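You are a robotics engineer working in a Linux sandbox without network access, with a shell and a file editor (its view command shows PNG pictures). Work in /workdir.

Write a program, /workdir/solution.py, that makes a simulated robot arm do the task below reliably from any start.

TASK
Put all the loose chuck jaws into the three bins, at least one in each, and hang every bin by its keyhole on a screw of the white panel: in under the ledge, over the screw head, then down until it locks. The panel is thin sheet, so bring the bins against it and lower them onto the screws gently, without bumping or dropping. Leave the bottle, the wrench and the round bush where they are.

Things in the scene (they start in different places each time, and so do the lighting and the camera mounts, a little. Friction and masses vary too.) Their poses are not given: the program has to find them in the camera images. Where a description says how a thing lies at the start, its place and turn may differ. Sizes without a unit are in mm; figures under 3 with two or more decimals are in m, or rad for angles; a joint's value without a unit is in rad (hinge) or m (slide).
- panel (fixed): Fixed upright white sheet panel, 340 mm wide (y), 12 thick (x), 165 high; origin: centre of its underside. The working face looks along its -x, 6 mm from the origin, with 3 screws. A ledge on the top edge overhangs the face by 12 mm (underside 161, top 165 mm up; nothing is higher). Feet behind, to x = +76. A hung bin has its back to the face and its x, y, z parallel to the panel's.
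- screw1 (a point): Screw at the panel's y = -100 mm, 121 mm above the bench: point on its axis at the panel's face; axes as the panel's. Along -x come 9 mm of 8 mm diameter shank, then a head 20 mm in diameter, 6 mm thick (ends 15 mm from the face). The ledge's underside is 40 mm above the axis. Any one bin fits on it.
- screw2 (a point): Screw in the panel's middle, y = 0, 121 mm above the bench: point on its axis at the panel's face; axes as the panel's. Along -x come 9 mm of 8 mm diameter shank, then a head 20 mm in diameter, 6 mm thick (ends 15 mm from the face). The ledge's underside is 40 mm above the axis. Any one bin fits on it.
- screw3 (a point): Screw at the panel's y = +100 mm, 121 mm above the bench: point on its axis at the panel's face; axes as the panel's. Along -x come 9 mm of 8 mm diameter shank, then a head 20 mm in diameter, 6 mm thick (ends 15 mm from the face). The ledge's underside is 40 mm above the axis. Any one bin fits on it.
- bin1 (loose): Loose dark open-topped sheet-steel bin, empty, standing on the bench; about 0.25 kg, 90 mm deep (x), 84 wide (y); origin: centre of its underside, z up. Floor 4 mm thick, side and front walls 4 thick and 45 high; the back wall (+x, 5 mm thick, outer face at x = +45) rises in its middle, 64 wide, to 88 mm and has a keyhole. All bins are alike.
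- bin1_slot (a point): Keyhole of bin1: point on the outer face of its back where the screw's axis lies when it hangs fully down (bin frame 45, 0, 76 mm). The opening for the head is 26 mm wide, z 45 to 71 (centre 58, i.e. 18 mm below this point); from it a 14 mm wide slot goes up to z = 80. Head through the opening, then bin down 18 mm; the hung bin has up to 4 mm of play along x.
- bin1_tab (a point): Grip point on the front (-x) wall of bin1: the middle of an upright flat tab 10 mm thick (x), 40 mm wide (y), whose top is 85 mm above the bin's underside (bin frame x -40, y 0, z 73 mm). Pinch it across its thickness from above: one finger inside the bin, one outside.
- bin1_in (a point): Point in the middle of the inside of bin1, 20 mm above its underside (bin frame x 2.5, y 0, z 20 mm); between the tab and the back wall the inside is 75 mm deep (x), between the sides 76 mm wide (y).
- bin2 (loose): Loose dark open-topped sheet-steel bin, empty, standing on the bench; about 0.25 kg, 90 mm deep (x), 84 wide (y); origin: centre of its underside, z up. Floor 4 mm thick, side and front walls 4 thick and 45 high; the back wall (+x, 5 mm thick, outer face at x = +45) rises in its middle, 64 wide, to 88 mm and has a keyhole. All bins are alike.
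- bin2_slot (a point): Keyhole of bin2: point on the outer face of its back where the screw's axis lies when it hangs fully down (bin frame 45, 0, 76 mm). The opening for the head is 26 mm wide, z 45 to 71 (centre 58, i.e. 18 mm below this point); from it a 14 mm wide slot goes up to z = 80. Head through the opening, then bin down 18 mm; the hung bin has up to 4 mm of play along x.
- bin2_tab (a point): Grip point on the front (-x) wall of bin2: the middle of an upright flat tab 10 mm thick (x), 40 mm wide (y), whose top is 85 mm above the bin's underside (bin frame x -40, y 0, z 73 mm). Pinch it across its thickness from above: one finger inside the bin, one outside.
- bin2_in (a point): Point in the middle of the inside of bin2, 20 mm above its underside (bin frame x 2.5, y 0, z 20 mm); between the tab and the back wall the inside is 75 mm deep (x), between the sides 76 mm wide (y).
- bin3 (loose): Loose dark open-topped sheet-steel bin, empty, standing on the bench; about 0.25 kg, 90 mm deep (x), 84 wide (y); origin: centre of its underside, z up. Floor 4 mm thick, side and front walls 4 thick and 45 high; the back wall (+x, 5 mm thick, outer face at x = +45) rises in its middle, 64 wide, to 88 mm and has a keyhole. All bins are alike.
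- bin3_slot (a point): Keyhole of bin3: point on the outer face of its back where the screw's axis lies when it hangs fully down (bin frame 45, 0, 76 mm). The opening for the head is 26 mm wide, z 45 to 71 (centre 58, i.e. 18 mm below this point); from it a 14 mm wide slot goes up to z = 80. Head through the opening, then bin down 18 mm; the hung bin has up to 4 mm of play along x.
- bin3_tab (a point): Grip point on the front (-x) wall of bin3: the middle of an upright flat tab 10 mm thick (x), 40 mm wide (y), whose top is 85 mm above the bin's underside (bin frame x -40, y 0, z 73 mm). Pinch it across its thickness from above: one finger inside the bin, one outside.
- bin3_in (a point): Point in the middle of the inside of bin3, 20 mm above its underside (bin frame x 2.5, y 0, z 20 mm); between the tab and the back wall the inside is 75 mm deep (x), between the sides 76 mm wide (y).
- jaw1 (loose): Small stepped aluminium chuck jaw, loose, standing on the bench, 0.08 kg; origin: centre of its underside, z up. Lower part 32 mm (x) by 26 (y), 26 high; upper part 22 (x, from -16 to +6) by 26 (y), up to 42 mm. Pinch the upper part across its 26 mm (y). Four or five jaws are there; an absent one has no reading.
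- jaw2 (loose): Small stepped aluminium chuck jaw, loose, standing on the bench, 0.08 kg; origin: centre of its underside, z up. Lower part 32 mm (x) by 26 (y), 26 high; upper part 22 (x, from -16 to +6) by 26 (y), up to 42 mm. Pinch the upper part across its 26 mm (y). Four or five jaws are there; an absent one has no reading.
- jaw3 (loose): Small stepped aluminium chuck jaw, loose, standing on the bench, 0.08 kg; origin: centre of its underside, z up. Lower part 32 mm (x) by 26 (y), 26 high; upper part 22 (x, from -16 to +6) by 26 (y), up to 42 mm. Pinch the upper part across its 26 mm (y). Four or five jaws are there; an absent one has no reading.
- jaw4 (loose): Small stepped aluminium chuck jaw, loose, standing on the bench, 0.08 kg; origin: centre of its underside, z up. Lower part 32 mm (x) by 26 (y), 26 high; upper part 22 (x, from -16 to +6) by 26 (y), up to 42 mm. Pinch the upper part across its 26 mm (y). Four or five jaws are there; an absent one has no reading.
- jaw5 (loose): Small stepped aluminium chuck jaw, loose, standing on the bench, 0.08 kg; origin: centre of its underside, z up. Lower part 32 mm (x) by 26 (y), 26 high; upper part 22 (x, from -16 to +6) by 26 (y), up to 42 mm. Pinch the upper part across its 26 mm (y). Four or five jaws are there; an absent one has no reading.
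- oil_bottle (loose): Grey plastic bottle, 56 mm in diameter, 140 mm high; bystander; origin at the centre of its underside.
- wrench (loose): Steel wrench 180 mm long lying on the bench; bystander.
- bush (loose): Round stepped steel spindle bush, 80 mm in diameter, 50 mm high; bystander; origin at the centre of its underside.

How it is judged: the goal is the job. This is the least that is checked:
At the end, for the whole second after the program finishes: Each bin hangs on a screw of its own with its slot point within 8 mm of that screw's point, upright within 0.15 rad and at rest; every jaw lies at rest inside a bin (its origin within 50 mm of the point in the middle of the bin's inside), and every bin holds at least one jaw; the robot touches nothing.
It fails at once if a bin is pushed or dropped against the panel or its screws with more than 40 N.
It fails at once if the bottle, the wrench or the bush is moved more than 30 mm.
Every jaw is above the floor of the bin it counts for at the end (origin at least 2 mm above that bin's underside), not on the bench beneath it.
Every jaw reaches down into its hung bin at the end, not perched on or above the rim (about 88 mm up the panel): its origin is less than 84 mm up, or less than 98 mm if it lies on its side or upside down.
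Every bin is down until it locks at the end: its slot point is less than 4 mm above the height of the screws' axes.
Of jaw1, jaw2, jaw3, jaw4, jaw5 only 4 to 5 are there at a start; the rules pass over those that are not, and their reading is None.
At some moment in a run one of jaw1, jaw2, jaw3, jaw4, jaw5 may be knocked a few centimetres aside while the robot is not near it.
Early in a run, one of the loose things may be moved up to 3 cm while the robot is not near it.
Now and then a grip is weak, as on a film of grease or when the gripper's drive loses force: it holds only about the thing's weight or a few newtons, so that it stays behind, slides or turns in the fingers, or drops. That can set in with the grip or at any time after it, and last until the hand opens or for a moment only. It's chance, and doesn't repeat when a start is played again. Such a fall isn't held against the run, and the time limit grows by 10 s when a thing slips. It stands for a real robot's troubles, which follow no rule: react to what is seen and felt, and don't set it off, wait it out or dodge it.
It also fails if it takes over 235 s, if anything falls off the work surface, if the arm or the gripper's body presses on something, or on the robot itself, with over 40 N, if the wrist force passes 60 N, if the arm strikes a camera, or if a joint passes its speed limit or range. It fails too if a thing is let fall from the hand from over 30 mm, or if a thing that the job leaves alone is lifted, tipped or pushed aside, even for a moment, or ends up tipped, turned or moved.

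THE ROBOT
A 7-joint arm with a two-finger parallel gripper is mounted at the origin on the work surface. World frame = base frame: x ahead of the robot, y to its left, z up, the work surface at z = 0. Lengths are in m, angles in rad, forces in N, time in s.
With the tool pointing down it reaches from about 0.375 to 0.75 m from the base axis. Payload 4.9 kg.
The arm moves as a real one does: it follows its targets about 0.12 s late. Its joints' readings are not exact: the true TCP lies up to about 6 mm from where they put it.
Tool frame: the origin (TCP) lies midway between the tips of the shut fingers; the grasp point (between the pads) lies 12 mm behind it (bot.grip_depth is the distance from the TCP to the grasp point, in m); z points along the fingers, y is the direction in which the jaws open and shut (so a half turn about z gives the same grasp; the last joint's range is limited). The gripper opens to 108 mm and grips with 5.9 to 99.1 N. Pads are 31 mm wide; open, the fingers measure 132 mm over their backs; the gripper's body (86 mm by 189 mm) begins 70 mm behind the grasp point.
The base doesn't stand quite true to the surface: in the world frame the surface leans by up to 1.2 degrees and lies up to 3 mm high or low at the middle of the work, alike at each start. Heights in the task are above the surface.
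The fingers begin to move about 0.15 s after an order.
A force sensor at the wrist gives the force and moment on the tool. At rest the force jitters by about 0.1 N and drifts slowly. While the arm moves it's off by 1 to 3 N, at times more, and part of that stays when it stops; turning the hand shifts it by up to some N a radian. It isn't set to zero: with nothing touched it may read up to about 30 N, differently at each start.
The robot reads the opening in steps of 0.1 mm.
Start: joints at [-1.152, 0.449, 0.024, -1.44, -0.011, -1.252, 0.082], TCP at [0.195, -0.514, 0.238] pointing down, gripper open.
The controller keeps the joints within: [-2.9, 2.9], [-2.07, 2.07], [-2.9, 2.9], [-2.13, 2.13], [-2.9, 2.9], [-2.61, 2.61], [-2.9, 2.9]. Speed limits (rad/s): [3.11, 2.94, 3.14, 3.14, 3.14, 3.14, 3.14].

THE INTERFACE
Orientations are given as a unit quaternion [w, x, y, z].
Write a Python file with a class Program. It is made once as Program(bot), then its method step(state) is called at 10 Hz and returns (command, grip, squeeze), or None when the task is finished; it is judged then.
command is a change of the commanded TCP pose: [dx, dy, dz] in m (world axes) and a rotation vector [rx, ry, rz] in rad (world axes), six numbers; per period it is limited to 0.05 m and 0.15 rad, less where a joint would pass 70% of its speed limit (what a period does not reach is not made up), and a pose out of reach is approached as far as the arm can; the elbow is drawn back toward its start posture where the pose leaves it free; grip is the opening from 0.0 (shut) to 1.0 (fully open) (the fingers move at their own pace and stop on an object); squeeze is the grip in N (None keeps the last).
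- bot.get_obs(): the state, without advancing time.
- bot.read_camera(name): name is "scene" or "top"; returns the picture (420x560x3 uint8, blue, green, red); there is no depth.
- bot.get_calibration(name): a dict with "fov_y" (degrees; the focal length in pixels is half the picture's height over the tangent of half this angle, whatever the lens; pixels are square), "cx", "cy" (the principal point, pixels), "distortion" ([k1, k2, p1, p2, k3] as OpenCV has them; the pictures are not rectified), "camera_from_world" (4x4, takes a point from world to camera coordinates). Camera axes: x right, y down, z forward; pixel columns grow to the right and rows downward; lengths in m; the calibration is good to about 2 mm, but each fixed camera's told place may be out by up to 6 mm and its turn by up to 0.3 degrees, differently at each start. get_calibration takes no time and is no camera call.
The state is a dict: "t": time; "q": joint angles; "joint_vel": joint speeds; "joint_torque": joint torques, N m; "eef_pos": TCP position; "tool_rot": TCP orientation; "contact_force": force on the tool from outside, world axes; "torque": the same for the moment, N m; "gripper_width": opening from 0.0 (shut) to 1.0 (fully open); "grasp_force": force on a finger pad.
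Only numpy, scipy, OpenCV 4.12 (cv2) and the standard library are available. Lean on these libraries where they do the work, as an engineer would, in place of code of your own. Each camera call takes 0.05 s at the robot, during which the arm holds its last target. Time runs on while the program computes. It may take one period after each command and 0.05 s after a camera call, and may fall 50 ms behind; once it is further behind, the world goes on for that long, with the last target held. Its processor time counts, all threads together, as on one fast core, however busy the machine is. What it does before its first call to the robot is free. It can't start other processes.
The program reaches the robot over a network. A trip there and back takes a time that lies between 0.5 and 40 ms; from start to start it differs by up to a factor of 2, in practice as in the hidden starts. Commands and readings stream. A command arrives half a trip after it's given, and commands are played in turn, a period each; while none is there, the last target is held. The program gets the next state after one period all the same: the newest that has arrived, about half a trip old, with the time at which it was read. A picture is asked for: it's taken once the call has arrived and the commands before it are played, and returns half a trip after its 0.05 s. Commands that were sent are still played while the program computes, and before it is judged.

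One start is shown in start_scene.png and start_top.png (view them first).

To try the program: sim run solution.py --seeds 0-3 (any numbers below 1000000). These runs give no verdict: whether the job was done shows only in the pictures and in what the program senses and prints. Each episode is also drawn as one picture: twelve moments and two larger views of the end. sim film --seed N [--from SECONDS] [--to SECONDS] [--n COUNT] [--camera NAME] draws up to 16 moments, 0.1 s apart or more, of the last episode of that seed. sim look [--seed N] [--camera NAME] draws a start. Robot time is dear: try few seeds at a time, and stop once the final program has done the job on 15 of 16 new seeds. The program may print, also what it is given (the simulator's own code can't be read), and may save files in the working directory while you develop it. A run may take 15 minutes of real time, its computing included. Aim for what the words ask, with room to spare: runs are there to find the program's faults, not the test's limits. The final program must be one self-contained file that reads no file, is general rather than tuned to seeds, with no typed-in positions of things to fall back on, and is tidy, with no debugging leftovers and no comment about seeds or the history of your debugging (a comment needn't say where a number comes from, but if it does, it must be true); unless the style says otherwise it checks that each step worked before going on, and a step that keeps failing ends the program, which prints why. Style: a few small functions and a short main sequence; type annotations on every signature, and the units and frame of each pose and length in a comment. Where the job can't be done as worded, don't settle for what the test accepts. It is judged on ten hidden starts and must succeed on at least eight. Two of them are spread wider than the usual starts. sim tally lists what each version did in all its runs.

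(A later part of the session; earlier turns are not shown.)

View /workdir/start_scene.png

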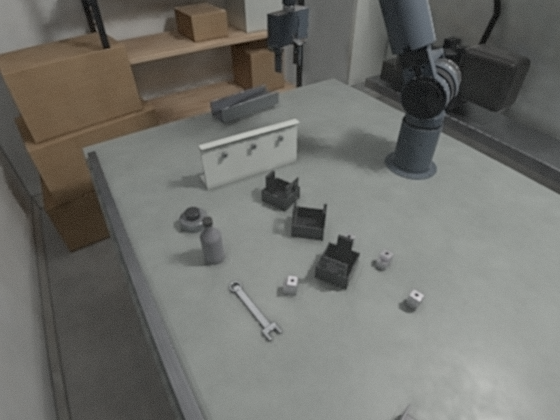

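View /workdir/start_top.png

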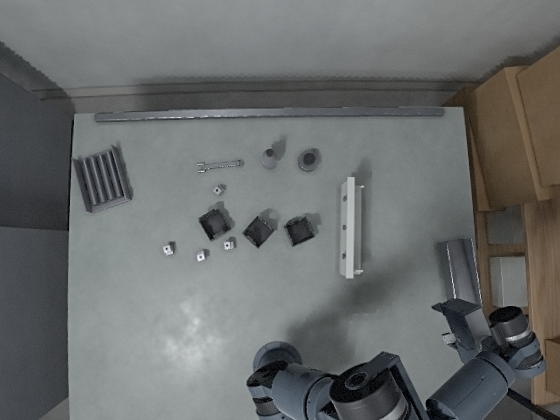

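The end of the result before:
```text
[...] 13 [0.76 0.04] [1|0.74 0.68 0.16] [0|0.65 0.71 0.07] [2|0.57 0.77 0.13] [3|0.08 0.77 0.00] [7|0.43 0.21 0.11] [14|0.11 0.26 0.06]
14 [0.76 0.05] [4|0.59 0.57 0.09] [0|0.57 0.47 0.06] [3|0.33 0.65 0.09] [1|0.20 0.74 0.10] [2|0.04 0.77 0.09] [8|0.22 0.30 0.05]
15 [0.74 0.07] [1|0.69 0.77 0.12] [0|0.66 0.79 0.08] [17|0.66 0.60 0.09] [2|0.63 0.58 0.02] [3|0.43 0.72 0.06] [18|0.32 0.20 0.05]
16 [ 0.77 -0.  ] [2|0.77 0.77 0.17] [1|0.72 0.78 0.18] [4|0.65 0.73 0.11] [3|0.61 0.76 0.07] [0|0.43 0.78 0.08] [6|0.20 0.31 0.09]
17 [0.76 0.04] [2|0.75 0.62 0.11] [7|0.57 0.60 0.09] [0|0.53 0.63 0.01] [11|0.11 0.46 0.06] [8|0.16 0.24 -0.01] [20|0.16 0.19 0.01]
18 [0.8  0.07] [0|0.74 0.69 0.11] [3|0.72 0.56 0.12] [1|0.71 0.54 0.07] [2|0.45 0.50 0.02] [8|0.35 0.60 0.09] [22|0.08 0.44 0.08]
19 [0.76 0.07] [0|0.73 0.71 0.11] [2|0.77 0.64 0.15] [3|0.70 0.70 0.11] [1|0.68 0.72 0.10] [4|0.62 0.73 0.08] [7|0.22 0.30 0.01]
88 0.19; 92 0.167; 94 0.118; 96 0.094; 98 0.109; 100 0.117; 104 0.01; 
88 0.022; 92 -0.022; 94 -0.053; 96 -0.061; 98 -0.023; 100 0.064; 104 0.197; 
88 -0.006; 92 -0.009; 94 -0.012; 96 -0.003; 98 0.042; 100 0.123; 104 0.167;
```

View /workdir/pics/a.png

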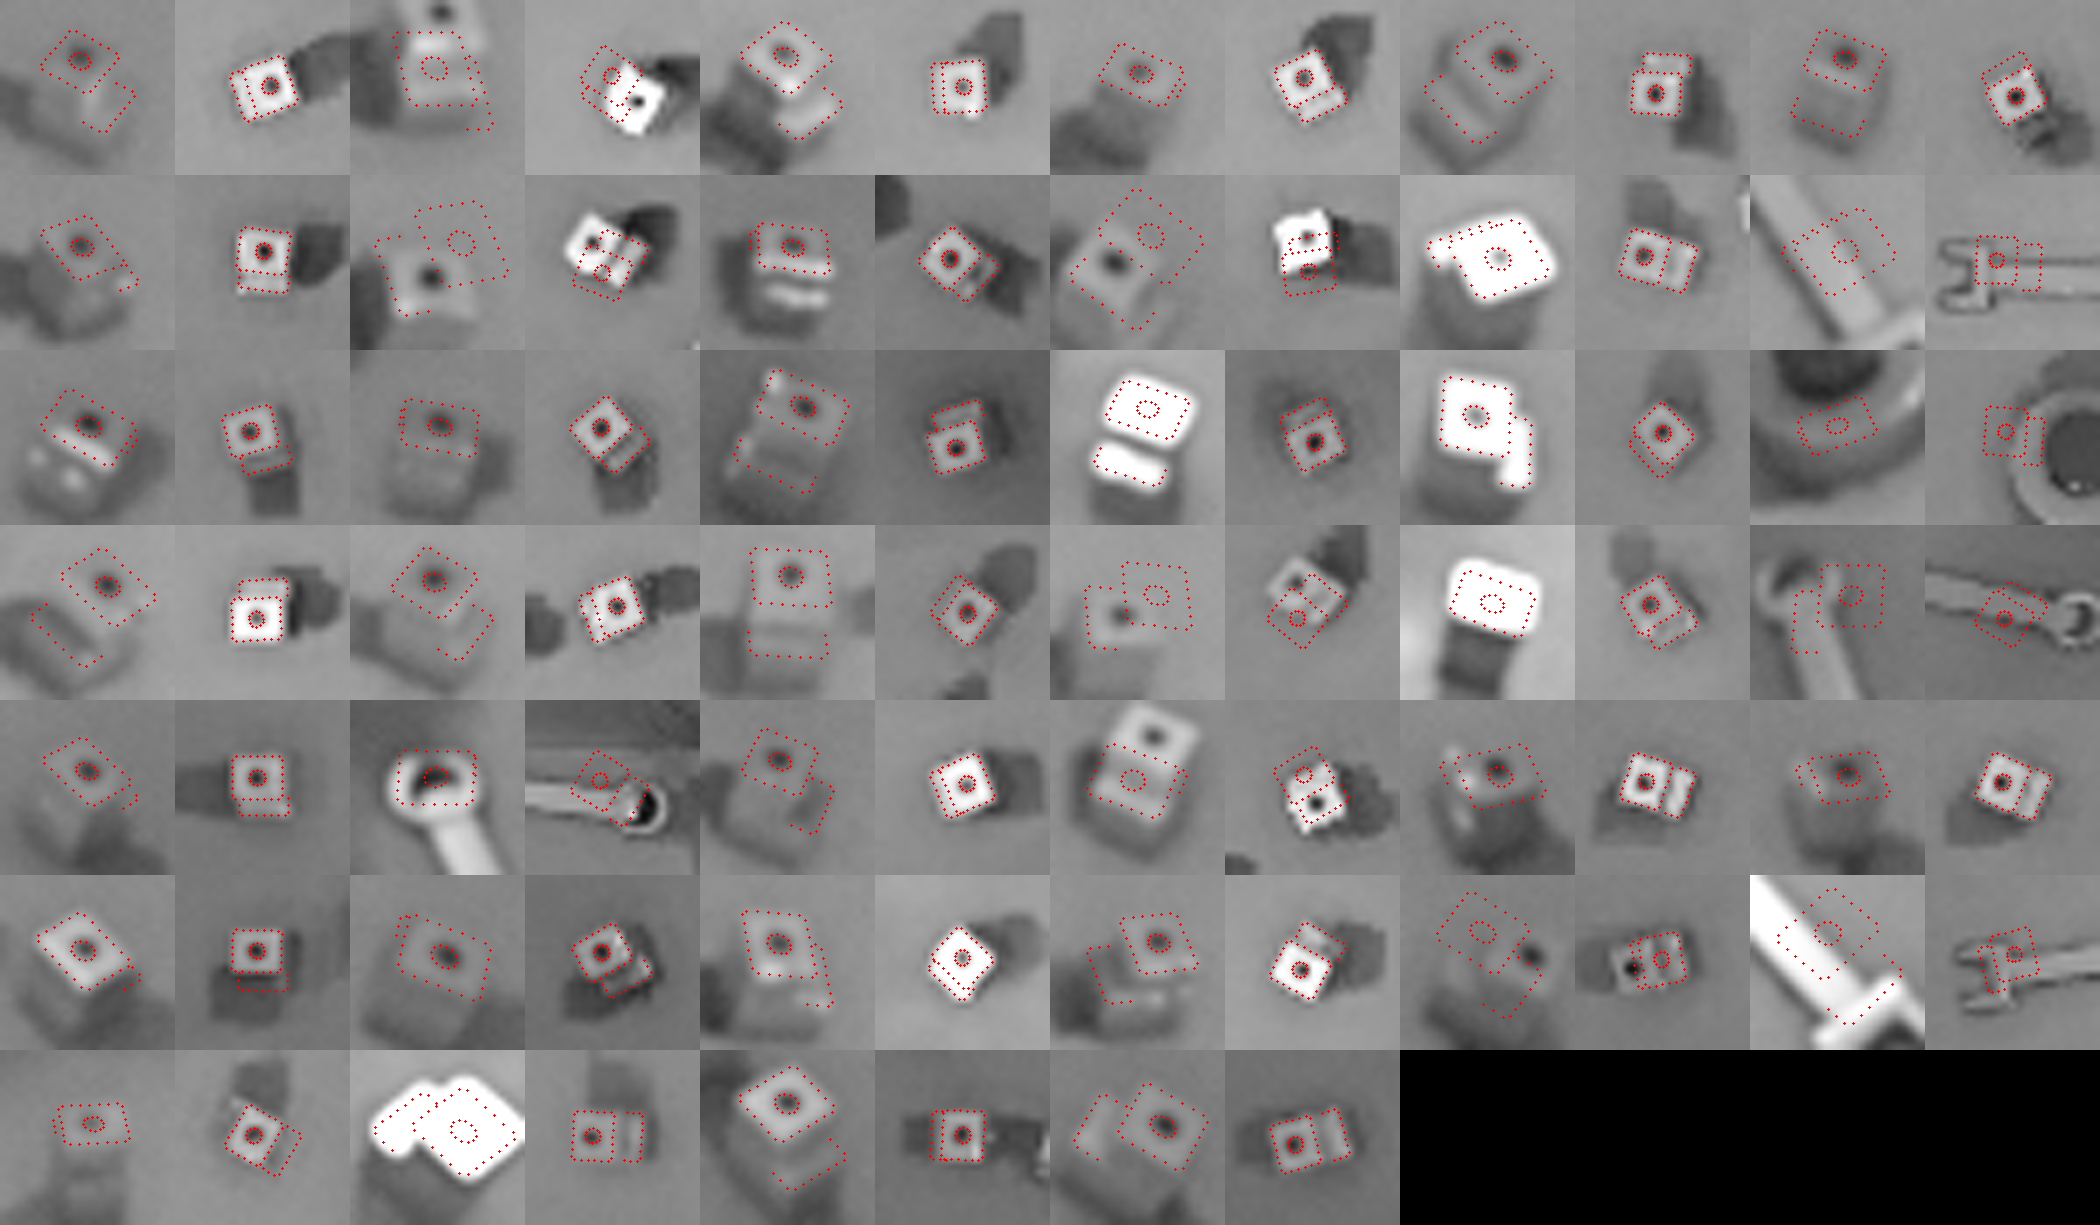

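```bash
cd /workdir; python3 - <<'E'
s=open('dev.py').read()
def rep(a,b):
    global s
    assert a in s,a
    s=s.replace(a,b)
def between(a,b,new):
    global s
    i=s.index(a);j=s.index(b,i);s=s[:i]+new+s[j:]
rep('TAB_GRIP = flat(-40 * MM, 0, 62 * MM','TAB_GRIP = flat(-40 * MM, 0, 65 * MM')
rep('(-15, 15, -15, 15, 0, 142)','(-15, 15, -15, 15, 0, 140)')
rep('from scipy.optimize import least_squares','from scipy.optimize import least_squares, linear_sum_assignment')
between('@dataclass(eq=False)\nclass Bin','@dataclass(eq=False)\nclass Jaw','''@dataclass(eq=False)
class Bin:
    at: Array  # pose
    screw: float | None = None  # the screw it hangs on
    locked: bool = False
    jaws: int = 0  # how many it holds
    room: bool = True  # whether there is room to stand one more


''')
rep('''    jaw_count: int = 4
''','''    jaw_count: int = 4
    complete: Array | None = None  # plan view from the last time that every jaw was accounted for
''')
between('def is_free','def find_panel','''def is_free(xy: Array, radius: float, obstacles: Sequence[Obstacle]) -> bool:
    """Whether there is no obstacle on or above the bench within a radius (m) of xy (m)."""
    return gap(np.array([[*xy, 20 * MM], [*xy, 60 * MM]]), obstacles) > radius


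''')
between('def find_bins','def find_bottle','''def find_bins(cameras: Sequence[Camera], scene: Scene) -> None:
    """Find the bins: on the screws, then where they stood, then anywhere on the bench."""
    found = []
    for screw in SCREWS:
        hung = scene.panel @ on_screw(screw, MM)
        if max(score(cameras, BIN, pose((0, 0, up)) @ hung) for up in (0, 5 * MM, 10 * MM)) > 0.2:
            at = refine(cameras, BIN, hung, (MM, 2 * MM, 5 * MM, 0.05, 0.03, 0.02), (), (3, 2, 1))
            slot = apply(inv(hung) @ at, SLOT) - SLOT
            tilt = np.arccos(at[2, 2])
            print("   hung", screw, round(score(cameras, BIN, at), 2), (slot / MM).round(1), round(tilt, 3))  #D
            if score(cameras, BIN, at) > BIN_SCORE:
                found.append((at, screw, bool(slot[2] < 4.5 * MM and tilt < 0.2)))
    for old in scene.bins:
        at = refine(cameras, BIN, old.at)
        if old.screw is None and score(cameras, BIN, at) > 0.9 * old.quality:
            found.append((at, None, False))
    if len(found) < 3:
        dark = np.minimum(*[-spots(plan_view(c, 30 * MM), 20 * MM) for c in cameras])
        places = [xy for xy in peaks(dark, 25 * MM, 8)
                  if all(norm(xy - f[0][:2, 3]) > 60 * MM for f in found)]
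        fits = [refine(cameras, BIN, search(cameras, BIN, turns(xy, 36), 24 * MM, 3 * MM)[1])
                for xy in places[:6 - len(found)]]
        for at in sorted(fits, key=lambda fit: -score(cameras, BIN, fit)):
            print("   bin", round(score(cameras, BIN, at), 2), at[:2, 3].round(3))  #D
            if (score(cameras, BIN, at) > BIN_SCORE
                    and all(norm((at - f[0])[:2, 3]) > 75 * MM for f in found)):
                found.append((at, None, False))
    if len(found) < 3:
        raise Setback("fewer than three bins are seen upright")
    scene.bins = scene.bins or [Bin(f[0]) for f in found[:3]]
    moves = [[np.sqrt(norm((f[0] - b.at)[:3, 3])) for f in found[:3]] for b in scene.bins]
    for old, index in zip(scene.bins, linear_sum_assignment(moves)[1]):
        old.at, old.screw, old.locked = found[index]
        old.quality = max(0.5, score(cameras, BIN, old.at))


''')
rep('''    jaws: int = 0  # how many''','''    quality: float = 1.0  # score of its last sighting
    jaws: int = 0  # how many''')
rep('TAB_GRIP =','SLOT = np.array([45, 0, 76]) * MM  # where the screw\'s axis lies when locked, bin frame\nTAB_GRIP =')
between('def find_jaws','# ---------------------------------------------------------------- planning','''def add_jaws(cameras: Sequence[Camera], scene: Scene, models: Sequence[Model],
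             places: Sequence[Array], total: int, least: float) -> None:
    """Add jaws near the places (x, y in m) that score `least` from above, up to a `total`."""
    fits = []
    for xy in places:
        if norm(xy) < 0.8 and is_free(xy, 8 * MM, scene.obstacles()):
            _, at, model = max([(*search(cameras, m, turns(xy, 24), 7.5 * MM, 1.5 * MM), m)
                                for m in models], key=lambda fit: fit[0])
            at = refine(cameras, model, at, reaches=(1,))
            fits.append((score(cameras[1:], model, at), Jaw(model, at)))
    fits.sort(key=lambda fit: -fit[0] - score(cameras, fit[1].model, fit[1].at))
    print("   jaws", len(models), [(round(q, 2), *([models.index(j.model), j.at[:2, 3].round(3)] if len(models) > 1 else [])) for q, j in fits if q > 0.3])  #D
    for quality, jaw in fits:
        if (quality > least and scene.jaws_known() < total
                and is_free(jaw.at[:2, 3], 8 * MM, scene.obstacles())):
            scene.jaws.append(jaw)


def find_lost_jaw(cameras: Sequence[Camera], scene: Scene, view: Array) -> None:
    """Look for a jaw that has fallen, wherever the plan view has become brighter."""
    new = spots(view - scene.complete, 7 * MM)
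    places = [xy for xy in peaks(new, 15 * MM, 6) if value_at(new, xy) > 0.015]
    print("   new", [(xy.round(3), round(float(value_at(new, xy)), 3)) for xy in places])  #D
    add_jaws(cameras, scene, [JAW, *FALLEN_JAWS], places, scene.jaw_count, 0.38)
    for xy, target in product(places, scene.bins):
        inside = np.abs(apply(inv(target.at), (*xy, 0))[:2]).max() < 38 * MM
        if inside and value_at(new, xy) > 0.06 and scene.jaws_known() < scene.jaw_count:
            target.jaws, target.room = target.jaws + 1, False
            return


def survey(cameras: Sequence[Camera], scene: Scene) -> None:
    """Bring the scene up to date with the latest pictures."""
    earlier, scene.jaws = scene.jaws, []
    find_bins(cameras, scene)
    scene.bottle = find_bottle(cameras, scene)
    view = plan_view(cameras[1], 38 * MM)
    holes = np.minimum(-spots(view, 1.6 * MM), 2 * spots(view, 6 * MM) + 0.05)
    places = [*peaks(holes, 12 * MM, 12), *peaks(spots(view, 7 * MM), 15 * MM, 10)]
    add_jaws(cameras, scene, [JAW], places, 5, 0.52)
    if scene.jaws_known() < scene.jaw_count:
        add_jaws(cameras, scene, [JAW, *FALLEN_JAWS] if earlier else [JAW],
                 [j.at[:2, 3] for j in earlier] or places, scene.jaw_count, 0.38)
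    if scene.jaws_known() < scene.jaw_count and scene.complete is not None:
        find_lost_jaw(cameras, scene, view)
    if scene.jaws_known() >= scene.jaw_count:
        scene.jaw_count, scene.complete = scene.jaws_known(), view


''')
rep('''    def obstacles(self''','''    def jaws_known(self) -> int:
        """How many jaws are accounted for, on the bench and in the bins."""
        return len(self.jaws) + sum(b.jaws for b in self.bins)

    def obstacles(self''')
rep('''class Failure''','''BIN_SCORE = 0.35  # least score at which a bin is believed


class Failure''')
rep('''def turns(''','''def value_at(view: Array, xy: Array) -> float:
    """A plan view's value at xy (m)."""
    return float(view[tuple(np.round((xy - PLAN[0, 0]) / GRID).astype(int))])


def turns(''')
between('def plan_hang','def load_points','''def plan_grasps(scene: Scene, target: Bin, grip: Array) -> list[Grasp]:
    """Ways to pinch a bin at `grip` (bin frame). In a tight spot the hand comes down off centre."""
    others, grasps = scene.obstacles(target), []
    for way in both_ways(grip):
        for slide in np.array([0, -12, 12, -24, 24, -34] if target.screw is None else [0]) * MM:
            after, opening = target.at @ flat(slide), 34 * MM + 2 * abs(slide)
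            if clearance(after @ way, opening, others) > 4 * MM and (
                    slide == 0 or gap(apply(after, underside(BIN_BULK)), others) > 4 * MM):
                grasps.append(Grasp(after @ way, opening, way))
                break
    return grasps


def plan_hang(scene: Scene, target: Bin) -> tuple[float, Grasp, float] | None:
    """Cost, grasp and screw for hanging a bin in one go."""
    others, options = scene.obstacles(target), []
    on_bench = [o for o in others[1:] if o[1][2, 3] < 20 * MM]
    free = [s for s in SCREWS if all(b.screw != s for b in scene.bins)]
    for grasp, screw in product(plan_grasps(scene, target, TAB_GRIP),
                                free if target.screw is None else [target.screw]):
        ends = [scene.panel @ on_screw(screw, out) for out in (0, STANDOFF)]
        if all(clearance(at @ grasp.grip, 30 * MM, others) > 5 * MM
               and gap(apply(at, underside(BIN_BULK)), on_bench) > 10 * MM for at in ends):
            height = safe_height(grasp.hand, ends[1] @ grasp.grip,
                                 load_points(BIN_BULK, grasp.grip), others, 20 * MM)
            options.append((height + 0.2 * norm((grasp.hand - ends[1])[:2, 3]) + grasp.opening,
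                            grasp, screw))
    return min(options, key=lambda option: option[0], default=None)


''')
rep('''def underside(''','''@dataclass
class Grasp:
    hand: Array  # pose at which the fingers shut
    opening: float  # on the way down (m)
    grip: Array  # the hand's pose in the frame of the thing, once that is held


def underside(''')
between('def plan_fill','def plan_grasps','''def plan_fill(scene: Scene, jaw: Jaw, target: Bin) -> tuple[float, Grasp, Array] | None:
    """Cost, grasp, and the hand pose that would stand a jaw on the bench at a bin's middle."""
    grips = both_ways(flat(z=max(10 * MM, jaw.size[2] - 24 * MM)))
    places = [target.at @ grip for grip in grips
              if all(clearance(target.at @ flat(x, 0, BIN_FLOOR) @ grip, 40 * MM,
                               scene.obstacles(target)) > 8 * MM for x in (-20 * MM, 25 * MM))]
    options = []
    for grip, spare in product(grips, (24 * MM, 12 * MM)):
        grasp = Grasp(jaw.at @ grip, jaw.size[1] + spare, grip)
        room = clearance(grasp.hand, grasp.opening, scene.obstacles(jaw))
        for place in places if room > 0 else []:
            first, second = polar(grasp.hand)[3], polar(place)[3]
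            cost = abs(first) + abs(first - second) + 2000 * max(0, 7 * MM - room) - 200 * spare
            options.append((cost, grasp, place))
    return min(options, key=lambda option: option[0], default=None)


''')
between('def plan_shift','# ---------------------------------------------------------------- the arm','''def plan_shift(scene: Scene, top: Camera, target: Bin) -> tuple[Grasp, Array] | None:
    """A grasp, and a pose on bare bench at which a bin is easy to fill and to take."""
    others = scene.obstacles(target)
    grasps = plan_grasps(scene, target, TAB_GRIP) + plan_grasps(scene, target, BACK_GRIP)
    detail = np.abs(spots(plan_view(top, 10 * MM), 3 * MM))
    spaces = [from_polar(r, a, 0, -np.pi / 2) for r, a in
              product(np.arange(0.44, 0.66, 0.035), np.arange(-0.4, 1.1, 0.07))]
    for space in sorted(spaces, key=lambda at: norm((at - target.at)[:2, 3])):
        xy = space[:2, 3]
        if (is_free(xy, 100 * MM, others) and is_free(xy, 190 * MM, others[:1])
                and is_free(xy, 130 * MM, others[1:2])
                and detail[norm(PLAN - xy, axis=2) < 80 * MM].max() < 0.03):
            for grasp, yaw in product(grasps, (0, 0.9, -0.9)):
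                if reachable(space @ flat(yaw=yaw) @ grasp.grip):
                    return grasp, space @ flat(yaw=yaw)
    return None


''')
between('    yield from park(arm)\n    scene = Scene','    survey(cameras, scene)','''    yield from park(arm, 0)
    scene = Scene(*align(cameras, fingers, [(LEDGE, find_panel(cameras))], slack=8))
    find_bins(cameras, scene)
    scene.panel = align(cameras, fingers, [(LEDGE, scene.panel)]
                        + [(BIN, b.at) for b in scene.bins], slack=2)[0]
''')
between('def park','class Program','''def park(arm: Arm, side: int) -> Steps:
    """Take the empty hand out of the cameras' way, to the left (0) or right (1); photograph."""
    yield from arm.swing(PARKS[side] @ flat(yaw=0.4 * polar(arm.target)[3]), OVER_ALL, 0.48)
    yield from arm.wait(0.1)
    arm.photograph()


def check_unmoved(arm: Arm, model: Model, at: Array, pictures: Camera, what: str) -> None:
    """Make sure that a thing under the hand is still at the pose where `pictures` showed it."""
    arm.photograph(1)
    hand = [(np.vstack([BODY, boxes((-22, 22, -45, 45, -25, 82))]), arm.at)]
    before, now = (score([camera], model, at, hand) for camera in (pictures, arm.cameras[0]))
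    print("   recheck", what, round(before, 2), round(now, 2))  #D
    if now < 0.5 * before - 0.04:
        raise Setback(f"the {what} has moved")


def take(arm: Arm, scene: Scene, model: Model, at: Array, grasp: Grasp, squeeze: float,
         what: str) -> Steps:
    """Come down on a thing that is at a pose, and shut the fingers with `squeeze` (N)."""
    arm.opening, above = grasp.opening, lifted(grasp.hand, 85 * MM)
    height = safe_height(arm.target, above, hand_points(arm.opening), scene.obstacles(), 25 * MM)
    yield from arm.swing(above, height)
    yield from arm.arrive(above)
    check_unmoved(arm, model, at, scene.pictures, what)
    yield from arm.arrive(grasp.hand, 0.2)
    yield from arm.fingers(0, squeeze)
    print("   width", round(arm.width / MM, 1))  #D


def carry(arm: Arm, goal: Array, height: float, speed: float, what: str) -> Steps:
    """Swing a load over a hand pose at a height (m), checking that it stays in the fingers."""
    width = arm.width
    for command in arm.swing(goal, height, speed):
        yield command
        arm.check_hold(width, 5 * MM, what)


def put_jaw(arm: Arm, scene: Scene, jaw: Jaw, target: Bin, grasp: Grasp, middle: Array) -> Steps:
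    """Pick a jaw up and stand it in a bin: the first against the front, the second the back."""
    yield from take(arm, scene, jaw.model, jaw.at, grasp, 15, "jaw")
    arm.check_hold(jaw.size[1], 7 * MM, "jaw")
    width, half = arm.width, jaw.size[0] / 2 + 1.5 * MM
    x = BIN_BACK - half if target.jaws else BIN_FRONT + half
    entry, slot = (pose(along * target.at[:3, 0] + 52 * MM * UP) @ middle
                   for along in (x - np.sign(x) * 9 * MM, x))
    points = load_points(jaw.model.solid, grasp.grip)
    height = safe_height(grasp.hand, entry, points, scene.obstacles(jaw), 28 * MM)
    yield from carry(arm, entry, height, 0.4, "jaw")
    yield from arm.wait(0.1)
    check_unmoved(arm, BIN, target.at, scene.pictures, "bin")
    yield from arm.line(entry, 0.15)
    yield from arm.arrive(slot, 0.05)
    touch = yield from arm.feel(-(52 * MM - BIN_FLOOR - 1.5 * MM) * UP, 0.02, 4)
    arm.check_hold(width, 5 * MM, "jaw")
    if touch is not None and (touch - middle)[2, 3] > 28 * MM:
        raise Setback("the jaw does not go down into the bin")
    yield from arm.fingers(width + 8 * MM)
    target.room = not target.jaws and jaw.size[0] < 35 * MM
    target.jaws += 1
    scene.jaws.remove(jaw)
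    scene.complete = None


def move_bin(arm: Arm, scene: Scene, target: Bin, grasp: Grasp, goal: Array) -> Steps:
    """Pinch a bin and bring it to the pose `goal`."""
    yield from take(arm, scene, BIN, target.at, grasp, 60, "bin")
    arm.check_hold(8 * MM, 4.5 * MM, "bin")
    if target.screw is not None:
        yield from arm.arrive(pose(-STANDOFF * target.at[:3, 0]) @ arm.target, 0.01)
    height = safe_height(grasp.hand, goal @ grasp.grip, load_points(BIN_BULK, grasp.grip),
                         scene.obstacles(target), 20 * MM)
    print("   carry height", round(height, 3), round(grasp.opening, 3))  #D
    yield from carry(arm, goal @ grasp.grip, height, 0.25, "bin")
    yield from arm.arrive(goal @ grasp.grip, 0.12)


def shift_bin(arm: Arm, scene: Scene, target: Bin, grasp: Grasp, goal: Array) -> Steps:
    """Stand a bin somewhere else on the bench, at the pose `goal`."""
    yield from move_bin(arm, scene, target, grasp, lifted(goal, 22 * MM))
    yield from arm.feel(-26 * MM * UP, 0.01)
    yield from arm.fingers(30 * MM)


def measure_grip(arm: Arm, grip: Array) -> Array:
    """The hand's true pose on the bin that it holds (bin frame), from the scene camera."""
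    arm.photograph(1)
    side, hand = arm.cameras[:1], arm.at
    screens = [(np.vstack([BODY, boxes((-16, 16, -18, 18, 0, 82))]), hand)]
    guesses = [hand @ inv(grip) @ flat(0, y * MM, z * MM)
               for y, z in product((-3, 0, 3), range(-18, 1, 3))]
    at = max(guesses, key=lambda guess: score(side, BIN, guess, screens))
    at = refine(side, BIN, at, (0, 10 * MM, 10 * MM, 0, 0, 0), screens, (1.5, 1))
    d = grip @ inv(hand) @ at  #D
    print("   held", round(score(side, BIN, at, screens), 2), (d[:3, 3] / MM).round(1), len(match(side[0], BIN, at, 1, screens).points))  #D
    if score(side, BIN, at, screens) < 0.25:
        raise Setback("the bin does not sit straight in the fingers")
    return inv(at) @ hand


def enter_keyhole(arm: Arm, lined_up: Array, grip: Array) -> Steps:
    """Feel the keyhole over the screw's head; `lined_up` is the bin's pose at the standoff."""
    inward = lined_up[:3, 0]
    for y, z in np.array([(0, 0), (0, 0), (3, 0), (-3, 0), (0, 3), (0, -3)]) * MM:
        yield from arm.wait(0.2)
        held = measure_grip(arm, grip)
        yield from arm.arrive(lined_up @ flat(6 * MM, y, z) @ held, 0.04)
        touch = yield from arm.feel(STANDOFF * inward, 0.007)
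        arm.check_hold(10 * MM, 2 * MM, "bin")
        if touch is None:
            raise Setback("the bin does not meet the panel")
        short = STANDOFF - (touch @ inv(held) - lined_up)[:3, 3] @ inward
        print("   short", round(short / MM, 1))  #D
        if short < HEAD_REACH / 2:
            yield from arm.line(pose(-2 * MM * inward) @ arm.target)
            return held
        yield from arm.arrive(lined_up @ held, 0.04)
    raise Setback("the keyhole keeps missing the screw")


def hang_bin(arm: Arm, scene: Scene, target: Bin, grasp: Grasp, screw: float) -> Steps:
    """Carry a bin to a screw, feel its keyhole over the head, and lower it until it locks."""
    lined_up = scene.panel @ on_screw(screw, STANDOFF, LOCK_DROP)
    if target.screw is None:
        yield from move_bin(arm, scene, target, grasp, lined_up)
        grip = yield from enter_keyhole(arm, lined_up, grasp.grip)
    else:
        yield from take(arm, scene, BIN, target.at, grasp, 60, "bin")
        grip = grasp.grip
    for sidestep in (2 * MM, -4 * MM, 0):
        yield from arm.wait(0.3)
        touch = yield from arm.feel(-(LOCK_DROP + 6 * MM) * UP, 0.007)
        if touch is None:
            raise Setback("the bin does not come to rest on the screw")
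        high = (touch @ inv(grip) - lined_up)[2, 3] + LOCK_DROP
        print("   high", round(high / MM, 1))  #D
        if high < 4.5 * MM:
            return (yield from arm.fingers(28 * MM))
        yield from arm.line(pose(sidestep * lined_up[:3, 1] + 2 * MM * UP) @ arm.target, 0.005)
    raise Setback("the bin does not go down until it locks")


def next_step(arm: Arm, scene: Scene) -> Steps | None:
    """The next thing to do: fill while there are jaws on the bench, then hang; None when done."""
    targets = [b for b in scene.bins if not b.locked]
    if scene.jaws:
        empty = [b for b in targets if not b.jaws]
        half_full = [b for b in targets if b.jaws and b.room]
        jaws = [j for j in scene.jaws if j.model is JAW] or scene.jaws
        spare = len(scene.jaws) > len(empty)
        targets = half_full if half_full and spare else empty or targets
        plans = [(plan, jaw, b) for jaw in jaws for b in targets
                 if (plan := plan_fill(scene, jaw, b))]
        if plans:
            plan, jaw, target = min(plans, key=lambda p: p[0][0])
            return put_jaw(arm, scene, jaw, target, *plan[1:])
    elif scene.jaws_known() < scene.jaw_count or not all(b.jaws for b in scene.bins):
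        raise Setback("not every jaw is accounted for")
    elif not targets:
        return None
    elif plans := [(plan, b) for b in targets if (plan := plan_hang(scene, b))]:
        plan, target = min(plans, key=lambda p: p[0][0])
        return hang_bin(arm, scene, target, *plan[1:])
    for target in targets:
        if target.screw is None and (plan := plan_shift(scene, arm.cameras[1], target)):
            return shift_bin(arm, scene, target, *plan)
    raise Setback("there is no room to go on")


def let_go(arm: Arm) -> Steps:
    """After a setback, lower whatever is in the fingers until it rests, and open them."""
    yield from arm.wait(0.3)
    if arm.opening == 0 and arm.width > 3 * MM:
        yield from arm.feel(-(arm.target[2, 3] - 5 * MM) * UP, 0.012)
    yield from arm.fingers(max(arm.opening, arm.width + 12 * MM))


def job(arm: Arm) -> Steps:
    """Look, do one step, and look again, until the job is seen to be done."""
    scene = yield from get_ready(arm)
    setbacks = 0
    while setbacks < 5:
        try:
            survey(arm.cameras, scene)
            step = next_step(arm, scene)
            if step is None:
                return
            print(round(arm.bot.get_obs()["t"], 1), step.__name__, [b.jaws for b in scene.bins], scene.jaw_count)  #D
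            yield from step
            setbacks = 0
        except Setback as setback:
            print(f"{arm.state['t']:.0f} s: {setback}")
            setbacks += 1
            yield from let_go(arm)
        yield from park(arm, int(not scene.jaws and polar(arm.target)[1] < 0))
    raise Failure("the same step keeps failing")


''')
rep('''    if target.screw is not None:
        yield from arm.arrive(pose(-STANDOFF * target.at[:3, 0]) @ arm.target, 0.01)
''','')
rep("    scene.complete = None\n","")
rep('''    complete: Array | None''','''    pictures: "Camera | None" = None  # the scene camera as of the last survey
    complete: Array | None''')
rep("    earlier, scene.jaws = scene.jaws, []\n    find_bins(cameras, scene)\n","    find_bins(cameras, scene)\n    earlier, scene.jaws, scene.pictures = scene.jaws, [], copy(cameras[0])\n")
rep('from dataclasses','from copy import copy\nfrom dataclasses')
rep('def apply(','''def lifted(at: Array, height: float) -> Array:
    """A pose raised by a height (m)."""
    return pose((0, 0, height)) @ at


def apply(''')
rep('pose((0, 0, up)) @ hung','lifted(hung, up)')
rep('pose((0, 0, max(0, height - self.target[2, 3]))) @ self.target','lifted(self.target, max(0, height - self.target[2, 3]))')
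rep('flat(0.45, -0.15, OVER_ALL, 0.8), flat(0.64, -0.03, OVER_ALL, 0.9)','flat(0.45, -0.15, OVER_ALL, 0.5), flat(0.62, -0.03, OVER_ALL, 0.6)')
rep('flat(0.44, 0.3, OVER_ALL, 0.9)','flat(0.46, 0.28, OVER_ALL, 0.2)')
open('dev.py','w').write(s)
E
sh go.sh 0-2
```

```text
seed 0: ran (157.05 s, 12.24 s of it while the program computed)
  peaks (forces smoothed over 0.04 s; joint_speed as a share of its limit): {'wrist_N': 13.64, 'joint_speed': 0.42}
  printed:
    file runs/r002.pkl
       panel [0.03, 0.07, 0.13, 0.17, 0.8]
       bin 0.6 [ 0.507 -0.05 ]
       bin 0.59 [0.655 0.216]
       bin 0.52 [0.545 0.11 ]
       bin 0.29 [ 0.76  -0.138]
       bin 0.27 [0.703 0.589]
       bin 0.24 [0.806 0.005]
       bottle [(0.33, 0.343, 0.321), (0.79, 0.795, 0.027)]
       jaws 1 [(0.79,), (0.78,), (0.71,), (0.71,), (0.78,), (0.78,), (0.76,), (0.76,), (0.48,), (0.31,)]
       cams [array([ 0.1, -1.2, -0.4, -0.1,  0. , -0.2]), array([ 0.1, -0.8, -1.1,  0.8, -0. ,  0.2])] [(76, 0.24), (72, 0.19), (68, 0.28)]
       bottle [(0.79, 0.795, 0.027), (0.79, 0.795, 0.027)]
       jaws 1 [(0.79,), (0.79,), (0.72,), (0.72,), (0.78,), (0.78,), (0.76,), (0.75,), (0.62,), (0.48,)]
    10.4 put_jaw [0, 0, 0] 4
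       recheck jaw 0.73 0.65
       width 26.1
       recheck bin 0.61 0.61
       bottle [(0.78, 0.795, 0.027), (0.78, 0.795, 0.027)]
       jaws 1 [(0.79,), (0.79,), (0.78,), (0.78,), (0.76,), (0.76,), (0.47,), (0.31,)]
    24.8 put_jaw [1, 0, 0] 4
       recheck jaw 0.65 0.64
       width 26.1
       recheck bin 0.6 0.6
       bottle [(0.79, 0.795, 0.027), (0.79, 0.795, 0.027)]
       jaws 1 [(0.78,), (0.78,), (0.76,), (0.76,), (0.63,), (0.47,)]
    39.1 put_jaw [2, 0, 0] 4
       recheck jaw 0.44 0.4
       width 26.0
       recheck bin 0.69 0.7
       bottle [(0.79, 0.795, 0.027), (0.79, 0.795, 0.027)]
       jaws 1 [(0.75,), (0.75,), (0.67,), (0.47,), (0.46,)]
    52.6 put_jaw [2, 0, 1] 4
       recheck jaw 0.25 0.32
       width 26.0
       recheck bin 0.69 0.71
       bottle [(0.79, 0.795, 0.027), (0.79, 0.795, 0.027)]
       jaws 1 [(0.48,)]
    66.4 hang_bin [2, 1, 1] 4
       recheck bin 0.63 0.63
       width 9.8
       carry height 0.127 0.034
       held 0.68 [ 0.  -2.7 -0.2] 117
       felt [0.1, 0.0, -0.1, 0.1, 0.4, 3.1] 5.3 23.0 max before 0.5
       short -2.0
       felt [0.2, 0.2, 0.1, -0.1, 0.3, 3.6] 6.2 18.9 max before 0.4
       high -0.9
       hung -0.1 0.67 [-0.7 -0.4 -0.4] 0.032
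       bottle [(0.79, 0.795, 0.027), (0.79, 0.795, 0.027)]
       jaws 1 [(0.48,)]
    83.8 hang_bin [2, 1, 1] 4
       recheck bin 0.67 0.67
       width 9.8
       carry height 0.127 0.034
    89 s: the bin is not in the fingers (opening 0.6 mm)
       hung -0.1 0.67 [-0.6 -0.4 -0.3] 0.03
       bottle [(0.79, 0.795, 0.027), (0.79, 0.795, 0.027)]
       jaws 1 [(0.48,)]
    92.9 hang_bin [2, 1, 1] 4
       recheck bin 0.66 0.68
       width 9.8
       carry height 0.127 0.034
       held 0.37 [-0.  -0.2  0.6] 103
       felt [0.1, -0.1, 0.0, 0.3, 2.8, 7.1] 6.3 22.3 max before 0.3
       short -1.2
       felt [0.5, 0.4, 0.3, 0.1, 2.0, 5.4] 8.0 18.7 max before 0.5
       high -0.7
       hung -0.1 0.55 [-0.8 -0.4 -0.6] 0.034
       hung 0 0.39 [-0.5 -1.2 -0.1] 0.03
       bottle [(0.78, 0.795, 0.027), (0.78, 0.795, 0.027)]
       jaws 1 [(0.47,)]
    111.1 shift_bin [2, 1, 1] 4
       recheck bin 0.68 0.69
       width 9.8
       carry height 0.127 0.034
       felt [-0.1, 0.0, 0.0, 0.1, 0.1, 8.0] 16.9 21.3 max before 0.4
       hung -0.1 0.55 [-0.8 -0.1 -0.6] 0.033
       hung 0 0.38 [-0.5 -1.2 -0.6] 0.031
       bin 0.62 [0.574 0.095]
       bin 0.29 [ 0.754 -0.142]
       bin 0.25 [0.681 0.583]
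       bin 0.22 [0.805 0.003]
       bottle [(0.79, 0.795, 0.027), (0.79, 0.795, 0.027)]
       jaws 1 [(0.48,)]
    128.2 hang_bin [2, 1, 1] 4
       recheck bin 0.69 0.69
       width 9.8
       carry height 0.127 0.034
       held 0.48 [-0.  -3.2  0.5] 116
       felt [-0.1, 0.3, 0.2, 0.3, 2.8, 5.4] 5.7 21.5 max before 0.7
       short -0.4
       felt [-0.2, 0.2, 0.1, 0.1, 1.7, 4.2] 6.5 18.7 max before 0.4
       high -0.7
       hung -0.1 0.55 [-0.9 -0.2 -0.4] 0.036
       hung 0 0.27 [-0.6 -0.7 -0.7] 0.032
       hung 0.1 0.43 [-0.7  0.1 -0.4] 0.035
       bin 0.35 [ 0.268 -0.379]
       bin 0.29 [ 0.753 -0.142]
       bin 0.25 [0.681 0.583]
       bin 0.18 [0.814 0.036]
    146 s: fewer than three bins are seen upright
       hung -0.1 0.56 [-0.8 -0.3 -0.7] 0.035
       hung 0 0.28 [-0.6 -0.9 -0.3] 0.03
       hung 0.1 0.43 [-0.7  0.3 -0.6] 0.037
       bin 0.3 [ 0.266 -0.375]
       bin 0.28 [ 0.754 -0.142]
       bin 0.25 [0.68  0.582]
       bin 0.18 [0.814 0.034]
    149 s: fewer than three bins are seen upright
       hung -0.1 0.55 [-0.8 -0.3 -0.5] 0.036
       hung 0 0.27 [-0.6 -0.6 -0.7] 0.034
       hung 0.1 0.43 [-0.7  0.1 -0.6] 0.036
       bin 0.35 [ 0.268 -0.379]
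       bin 0.28 [ 0.753 -0.142]
       bin 0.25 [0.681 0.583]
       bin 0.21 [0.806 0.003]
    152 s: fewer than three bins are seen upright
       hung -0.1 0.55 [-0.9 -0.4 -0.3] 0.035
       hung 0 0.4 [-0.7 -2.9  0.7] 0.133
       hung 0.1 0.43 [-0.7  0.3 -0.2] 0.037
       bottle [(0.77, 0.795, 0.027), (0.77, 0.795, 0.027)]
       jaws 1 [(0.49,), (0.49,)]
    Done: every bin hangs on its screw with its jaws.
seed 1: ran (180.14 s, 16.13 s of it while the program computed)
  peaks (forces smoothed over 0.04 s; joint_speed as a share of its limit): {'wrist_N': 28.99, 'joint_speed': 0.39}
  printed:
    file runs/r001.pkl
       panel [0.02, 0.03, 0.03, 0.35, 0.78]
       bin 0.66 [ 0.657 -0.04 ]
       bin 0.57 [0.52  0.202]
       bin 0.5 [0.484 0.058]
       bin 0.23 [0.68 0.6 ]
       bin 0.2 [0.818 0.022]
       bin 0.17 [ 0.291 -0.248]
       bottle [(0.39, 0.724, 0.093), (0.57, 0.783, 0.026)]
       jaws 1 [(0.67,), (0.68,), (0.73,), (0.68,), (0.73,), (0.68,), (0.61,), (0.62,), (0.49,), (0.44,), (0.45,), (0.44,), (0.35,), (0.31,)]
       cams [array([-0.3,  0.2, -0.2, -0.7, -0.7,  0.1]), array([-0.4,  0.1, -0.7, -0.2, -0.9, -0.2])] [(76, 0.23), (60, 0.23), (68, 0.21)]
       bottle [(0.56, 0.783, 0.026), (0.57, 0.783, 0.025)]
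       jaws 1 [(0.74,), (0.68,), (0.68,), (0.74,), (0.64,), (0.69,), (0.68,), (0.63,), (0.45,), (0.48,), (0.44,), (0.33,), (0.36,)]
    10.7 put_jaw [0, 0, 0] 5
       recheck jaw 0.52 0.34
       width 26.0
    14 s: the jaw is not in the fingers (opening 11.4 mm)
       bottle [(0.56, 0.783, 0.025), (0.57, 0.783, 0.025)]
       jaws 1 [(0.75,), (0.75,), (0.68,), (0.68,), (0.65,), (0.68,), (0.68,), (0.62,), (0.48,), (0.44,), (0.36,), (0.32,)]
    17.9 put_jaw [0, 0, 0] 5
       recheck jaw 0.56 0.31
       width 26.1
    22 s: the jaw is not in the fingers (opening 11.1 mm)
       bottle [(0.57, 0.783, 0.025), (0.57, 0.783, 0.025)]
       jaws 1 [(0.68,), (0.68,), (0.65,), (0.68,), (0.68,), (0.69,), (0.69,), (0.63,), (0.39,), (0.47,), (0.43,), (0.32,), (0.35,)]
    25.2 put_jaw [0, 0, 0] 5
       recheck jaw 0.6 0.33
       width 26.1
       recheck bin 0.71 0.75
       bottle [(0.58, 0.783, 0.025), (0.58, 0.783, 0.025)]
       jaws 1 [(0.76,), (0.75,), (0.68,), (0.64,), (0.63,), (0.44,), (0.48,), (0.44,), (0.33,)]
    38.2 put_jaw [0, 1, 0] 5
       recheck jaw 0.75 0.76
       width 26.0
       recheck bin 0.71 0.74
       bottle [(0.57, 0.783, 0.025), (0.57, 0.783, 0.025)]
       jaws 1 [(0.76,), (0.75,), (0.68,), (0.63,), (0.43,), (0.44,), (0.34,), (0.35,)]
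    51.5 put_jaw [0, 2, 0] 5
       recheck jaw 0.71 0.7
       width 26.1
       recheck bin 0.73 0.74
       bottle [(0.57, 0.783, 0.025), (0.57, 0.783, 0.025)]
       jaws 1 [(0.68,), (0.63,), (0.47,), (0.33,)]
    64.6 put_jaw [0, 2, 1] 5
       recheck jaw 0.7 0.63
       width 26.0
       recheck bin 0.74 0.76
       bottle [(0.57, 0.783, 0.025), (0.57, 0.783, 0.025)]
       jaws 1 [(0.63,), (0.48,), (0.36,), (0.33,)]
    78.0 put_jaw [0, 2, 2] 5
       recheck jaw 0.7 0.68
       width 26.0
       recheck bin 0.72 0.73
       bottle [(0.57, 0.783, 0.025), (0.57, 0.783, 0.025)]
       jaws 1 [(0.48,), (0.31,), (0.35,)]
    92.2 hang_bin [1, 2, 2] 5
       recheck bin 0.74 0.73
       width 9.8
       carry height 0.127 0.034
       held 0.58 [-0.  -2.5 -0.6] 117
       felt [0.0, 0.1, 0.2, -0.1, 2.0, 4.9] 5.8 23.0 max before 0.3
       short -1.9
       felt [0.3, 0.9, 0.7, 0.2, 2.4, 5.0] 7.6 19.3 max before 0.9
       high -1.3
       hung 0.1 0.58 [-0.6  0.6 -0.7] 0.031
       bottle [(0.61, 0.783, 0.027), (0.62, 0.783, 0.025)]
       jaws 1 [(0.49,), (0.47,), (0.4,), (0.3,)]
    110.9 hang_bin [1, 2, 2] 5
       recheck bin 0.75 0.76
       width 9.8
       carry height 0.173 0.034
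       held 0.49 [ 0.   1.6 -0.1] 131
       felt [-0.1, 0.0, 0.0, -0.1, -0.0, 3.7] 6.3 23.5 max before 0.1
       short -2.4
       felt [0.1, 0.3, -0.2, -0.3, 3.0, 6.6] 9.0 19.4 max before 0.5
       high -1.4
       hung 0 0.46 [-0.9  0.1  0.3] 0.036
       hung 0.1 0.38 [-0.8  1.1 -0.2] 0.037
       bottle [(0.6, 0.783, 0.027), (0.6, 0.783, 0.027)]
       jaws 1 [(0.44,), (0.47,), (0.41,)]
    131.6 shift_bin [1, 2, 2] 5
       recheck bin 0.75 0.75
       width 9.8
       carry height 0.127 0.034
       felt [-0.3, 0.2, 0.1, -0.2, -0.0, 11.5] 22.2 21.5 max before 0.2
       hung 0 0.46 [-0.9 -0.   0.1] 0.036
       hung 0.1 0.44 [-0.7  0.7  0.6] 0.04
       bin 0.51 [0.51  0.201]
       bin 0.47 [0.516 0.206]
       bin 0.44 [0.518 0.2  ]
       bin 0.2 [0.239 0.363]
       bottle [(0.6, 0.783, 0.027), (0.6, 0.783, 0.027)]
       jaws 1 [(0.42,), (0.39,), (0.32,)]
    147.2 hang_bin [1, 2, 2] 5
       recheck bin 0.57 0.58
       width 4.7
       carry height 0.175 0.034
       held 0.39 [-0.   3.3  2.7] 123
       felt [0.1, 0.0, 0.1, 0.1, 0.2, 3.4] 5.8 6.7 max before 0.4
    158 s: the bin is not in the fingers (opening 4.7 mm)
       felt [0.3, 0.3, -0.1, -0.3, -0.2, 36.2] 31.7 54.2 max before 1.3
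       hung 0 0.18 [-0.7 -0.2  2. ] 0.027
       hung 0.1 0.38 [-0.7  1.4 -0.2] 0.052
       bin 0.28 [ 0.368 -0.22 ]
       bin 0.27 [ 0.799 -0.081]
       bin 0.21 [ 0.306 -0.285]
       bin 0.2 [0.685 0.593]
       bin 0.2 [0.822 0.002]
    165 s: fewer than three bins are seen upright
       hung 0 0.2 [-0.6 -0.2  1.2] 0.033
       hung 0.1 0.37 [-0.7  1.  -0.4] 0.041
       bin 0.31 [ 0.481 -0.416]
       bin 0.28 [ 0.797 -0.081]
       bin 0.26 [ 0.366 -0.224]
       bin 0.21 [0.827 0.003]
       bin 0.2 [0.685 0.593]
    169 s: fewer than three bins are seen upright
       hung 0 0.21 [-0.8  0.1  1.8] 0.032
       hung 0.1 0.37 [-0.6  1.2 -1.2] 0.053
       bin 0.3 [ 0.481 -0.415]
       bin 0.28 [ 0.797 -0.08 ]
       bin 0.28 [ 0.368 -0.22 ]
       bin 0.2 [0.832 0.005]
       bin 0.2 [0.685 0.593]
    172 s: fewer than three bins are seen upright
       hung 0 0.21 [-0.7  0.   1.3] 0.029
       hung 0.1 0.35 [-0.8  1.  -0.2] 0.036
       bin 0.3 [ 0.481 -0.416]
       bin 0.29 [ 0.797 -0.081]
       bin 0.28 [ 0.368 -0.22 ]
       bin 0.2 [0.828 0.004]
       bin 0.19 [0.686 0.593]
    175 s: fewer than three bins are seen upright
    Stopped: the same step keeps failing
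seed 2: ran (146.06 s, 7.26 s of it while the program computed)
  peaks (forces smoothed over 0.04 s; joint_speed as a share of its limit): {'wrist_N': 16.65, 'joint_speed': 0.39}
  printed:
    file runs/r003.pkl
       panel [0.05, 0.06, 0.15, 0.17, 0.74]
       bin 0.58 [0.441 0.111]
       bin 0.57 [0.631 0.199]
       bin 0.57 [ 0.513 -0.018]
       bin 0.56 [0.632 0.2  ]
       bin 0.28 [0.702 0.593]
       bin 0.24 [ 0.818 -0.083]
       bottle [(0.32, 0.555, 0.369), (0.76, 0.741, 0.02)]
       jaws 1 [(0.78,), (0.78,), (0.74,), (0.74,), (0.74,), (0.73,), (0.74,), (0.74,), (0.48,), (0.47,), (0.32,)]
       cams [array([ 0.2, -0. , -0.3, -1.1, -0. , -0.2]), array([ 0.4, -0.9, -1.6,  0.7, -0. ,  0.5])] [(76, 0.25), (73, 0.27), (68, 0.25)]
       bottle [(0.77, 0.741, 0.02), (0.77, 0.741, 0.02)]
       jaws 1 [(0.78,), (0.78,), (0.78,), (0.78,), (0.75,), (0.75,), (0.73,), (0.73,), (0.5,), (0.47,)]
    10.6 put_jaw [0, 0, 0] 4
       recheck jaw 0.63 0.68
       width 26.1
       recheck bin 0.68 0.67
       bottle [(0.77, 0.741, 0.02), (0.77, 0.741, 0.02)]
       jaws 1 [(0.78,), (0.78,), (0.76,), (0.76,), (0.73,), (0.5,), (0.47,)]
    23.9 put_jaw [1, 0, 0] 4
       recheck jaw 0.57 0.55
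       width 26.0
       recheck bin 0.69 0.68
       bottle [(0.76, 0.741, 0.02), (0.76, 0.741, 0.02)]
       jaws 1 [(0.77,), (0.77,), (0.73,), (0.73,), (0.52,), (0.47,), (0.32,)]
    36.8 put_jaw [2, 0, 0] 4
       recheck jaw 0.0 0.0
       width 26.0
       recheck bin 0.6 0.61
       bottle [(0.76, 0.741, 0.02), (0.76, 0.741, 0.02)]
       jaws 1 [(0.73,), (0.47,)]
    51.0 put_jaw [2, 0, 1] 4
       recheck jaw 0.44 0.54
       width 26.0
       recheck bin 0.63 0.61
       bottle [(0.76, 0.741, 0.02), (0.76, 0.741, 0.02)]
       jaws 1 [(0.47,)]
    64.6 hang_bin [2, 1, 1] 4
       recheck bin 0.62 0.62
       width 9.8
       carry height 0.135 0.034
       held 0.68 [-0.   2.1  1.7] 127
       felt [0.0, 0.2, 0.1, 0.0, 1.5, 3.4] 5.5 23.9 max before 0.3
       short -2.8
       felt [0.1, 0.4, 0.3, 0.1, 2.4, 5.0] 7.2 17.8 max before 0.6
       high 0.2
       hung 0.1 0.72 [-1.1 -1.7 -0.6] 0.069
       bottle [(0.75, 0.741, 0.02), (0.75, 0.741, 0.02)]
       jaws 1 [(0.46,)]
    84.8 hang_bin [2, 1, 1] 4
       recheck bin 0.69 0.7
       width 9.8
       carry height 0.173 0.034
       held 0.59 [-0.  -4.1 -2.4] 113
       felt [0.3, -0.1, 0.2, 0.2, 2.0, 5.6] 5.7 24.7 max before 0.6
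       short -3.7
       felt [-0.4, 0.1, 0.1, -0.3, 1.3, 5.1] 8.1 21.5 max before 0.3
       high -3.5
       hung -0.1 0.67 [-0.2  0.2 -1.1] 0.039
       hung 0.1 0.72 [-1.3 -1.7 -0.5] 0.069
       bottle [(0.75, 0.741, 0.02), (0.75, 0.741, 0.02)]
       jaws 1 [(0.47,)]
    105.2 shift_bin [2, 1, 1] 4
       recheck bin 0.58 0.59
       width 4.7
       carry height 0.127 0.034
       felt [-0.6, -0.4, -0.2, -0.4, -0.2, 9.9] 20.9 21.4 max before 0.1
       hung -0.1 0.67 [ 0.1  0.3 -1.5] 0.036
       hung 0.1 0.73 [-1.8 -1.8 -0.2] 0.075
       bin 0.61 [0.54  0.132]
       bin 0.58 [0.537 0.128]
       bin 0.33 [0.688 0.585]
       bin 0.26 [ 0.804 -0.079]
       bottle [(0.74, 0.741, 0.02), (0.74, 0.741, 0.02)]
       jaws 1 [(0.47,)]
    120.8 hang_bin [2, 1, 1] 4
       recheck bin 0.66 0.65
       width 9.8
       carry height 0.173 0.034
       held 0.38 [ -0.    9.6 -19.7] 99
       felt [0.0, 0.4, 0.2, 0.2, 2.2, 5.2] 7.2 9.8 max before 0.4
       short 11.3
       held 0.56 [-0.   9.1  4.2] 110
       felt [0.2, -0.2, -0.2, -0.3, 0.3, 3.5] 6.1 24.4 max before 0.3
       short -3.4
       felt [0.4, 0.3, 0.3, 0.1, 1.9, 5.1] 7.7 15.2 max before 0.8
       high 2.8
       hung -0.1 0.63 [-0.1  0.3 -1.5] 0.035
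       hung 0 0.54 [-0.6 -2.  -0.4] 0.035
       hung 0.1 0.62 [-1.7 -1.9 -0.5] 0.079
       bottle [(0.73, 0.741, 0.02), (0.73, 0.741, 0.02)]
       jaws 1 [(0.46,)]
    Done: every bin hangs on its screw with its jaws.
seed 0 drawn, picture: /workdir/pics/film_30_0.png
seed 1 drawn, picture: /workdir/pics/film_30_1.png
seed 2 drawn, picture: /workdir/pics/film_30_2.png
3 run
```

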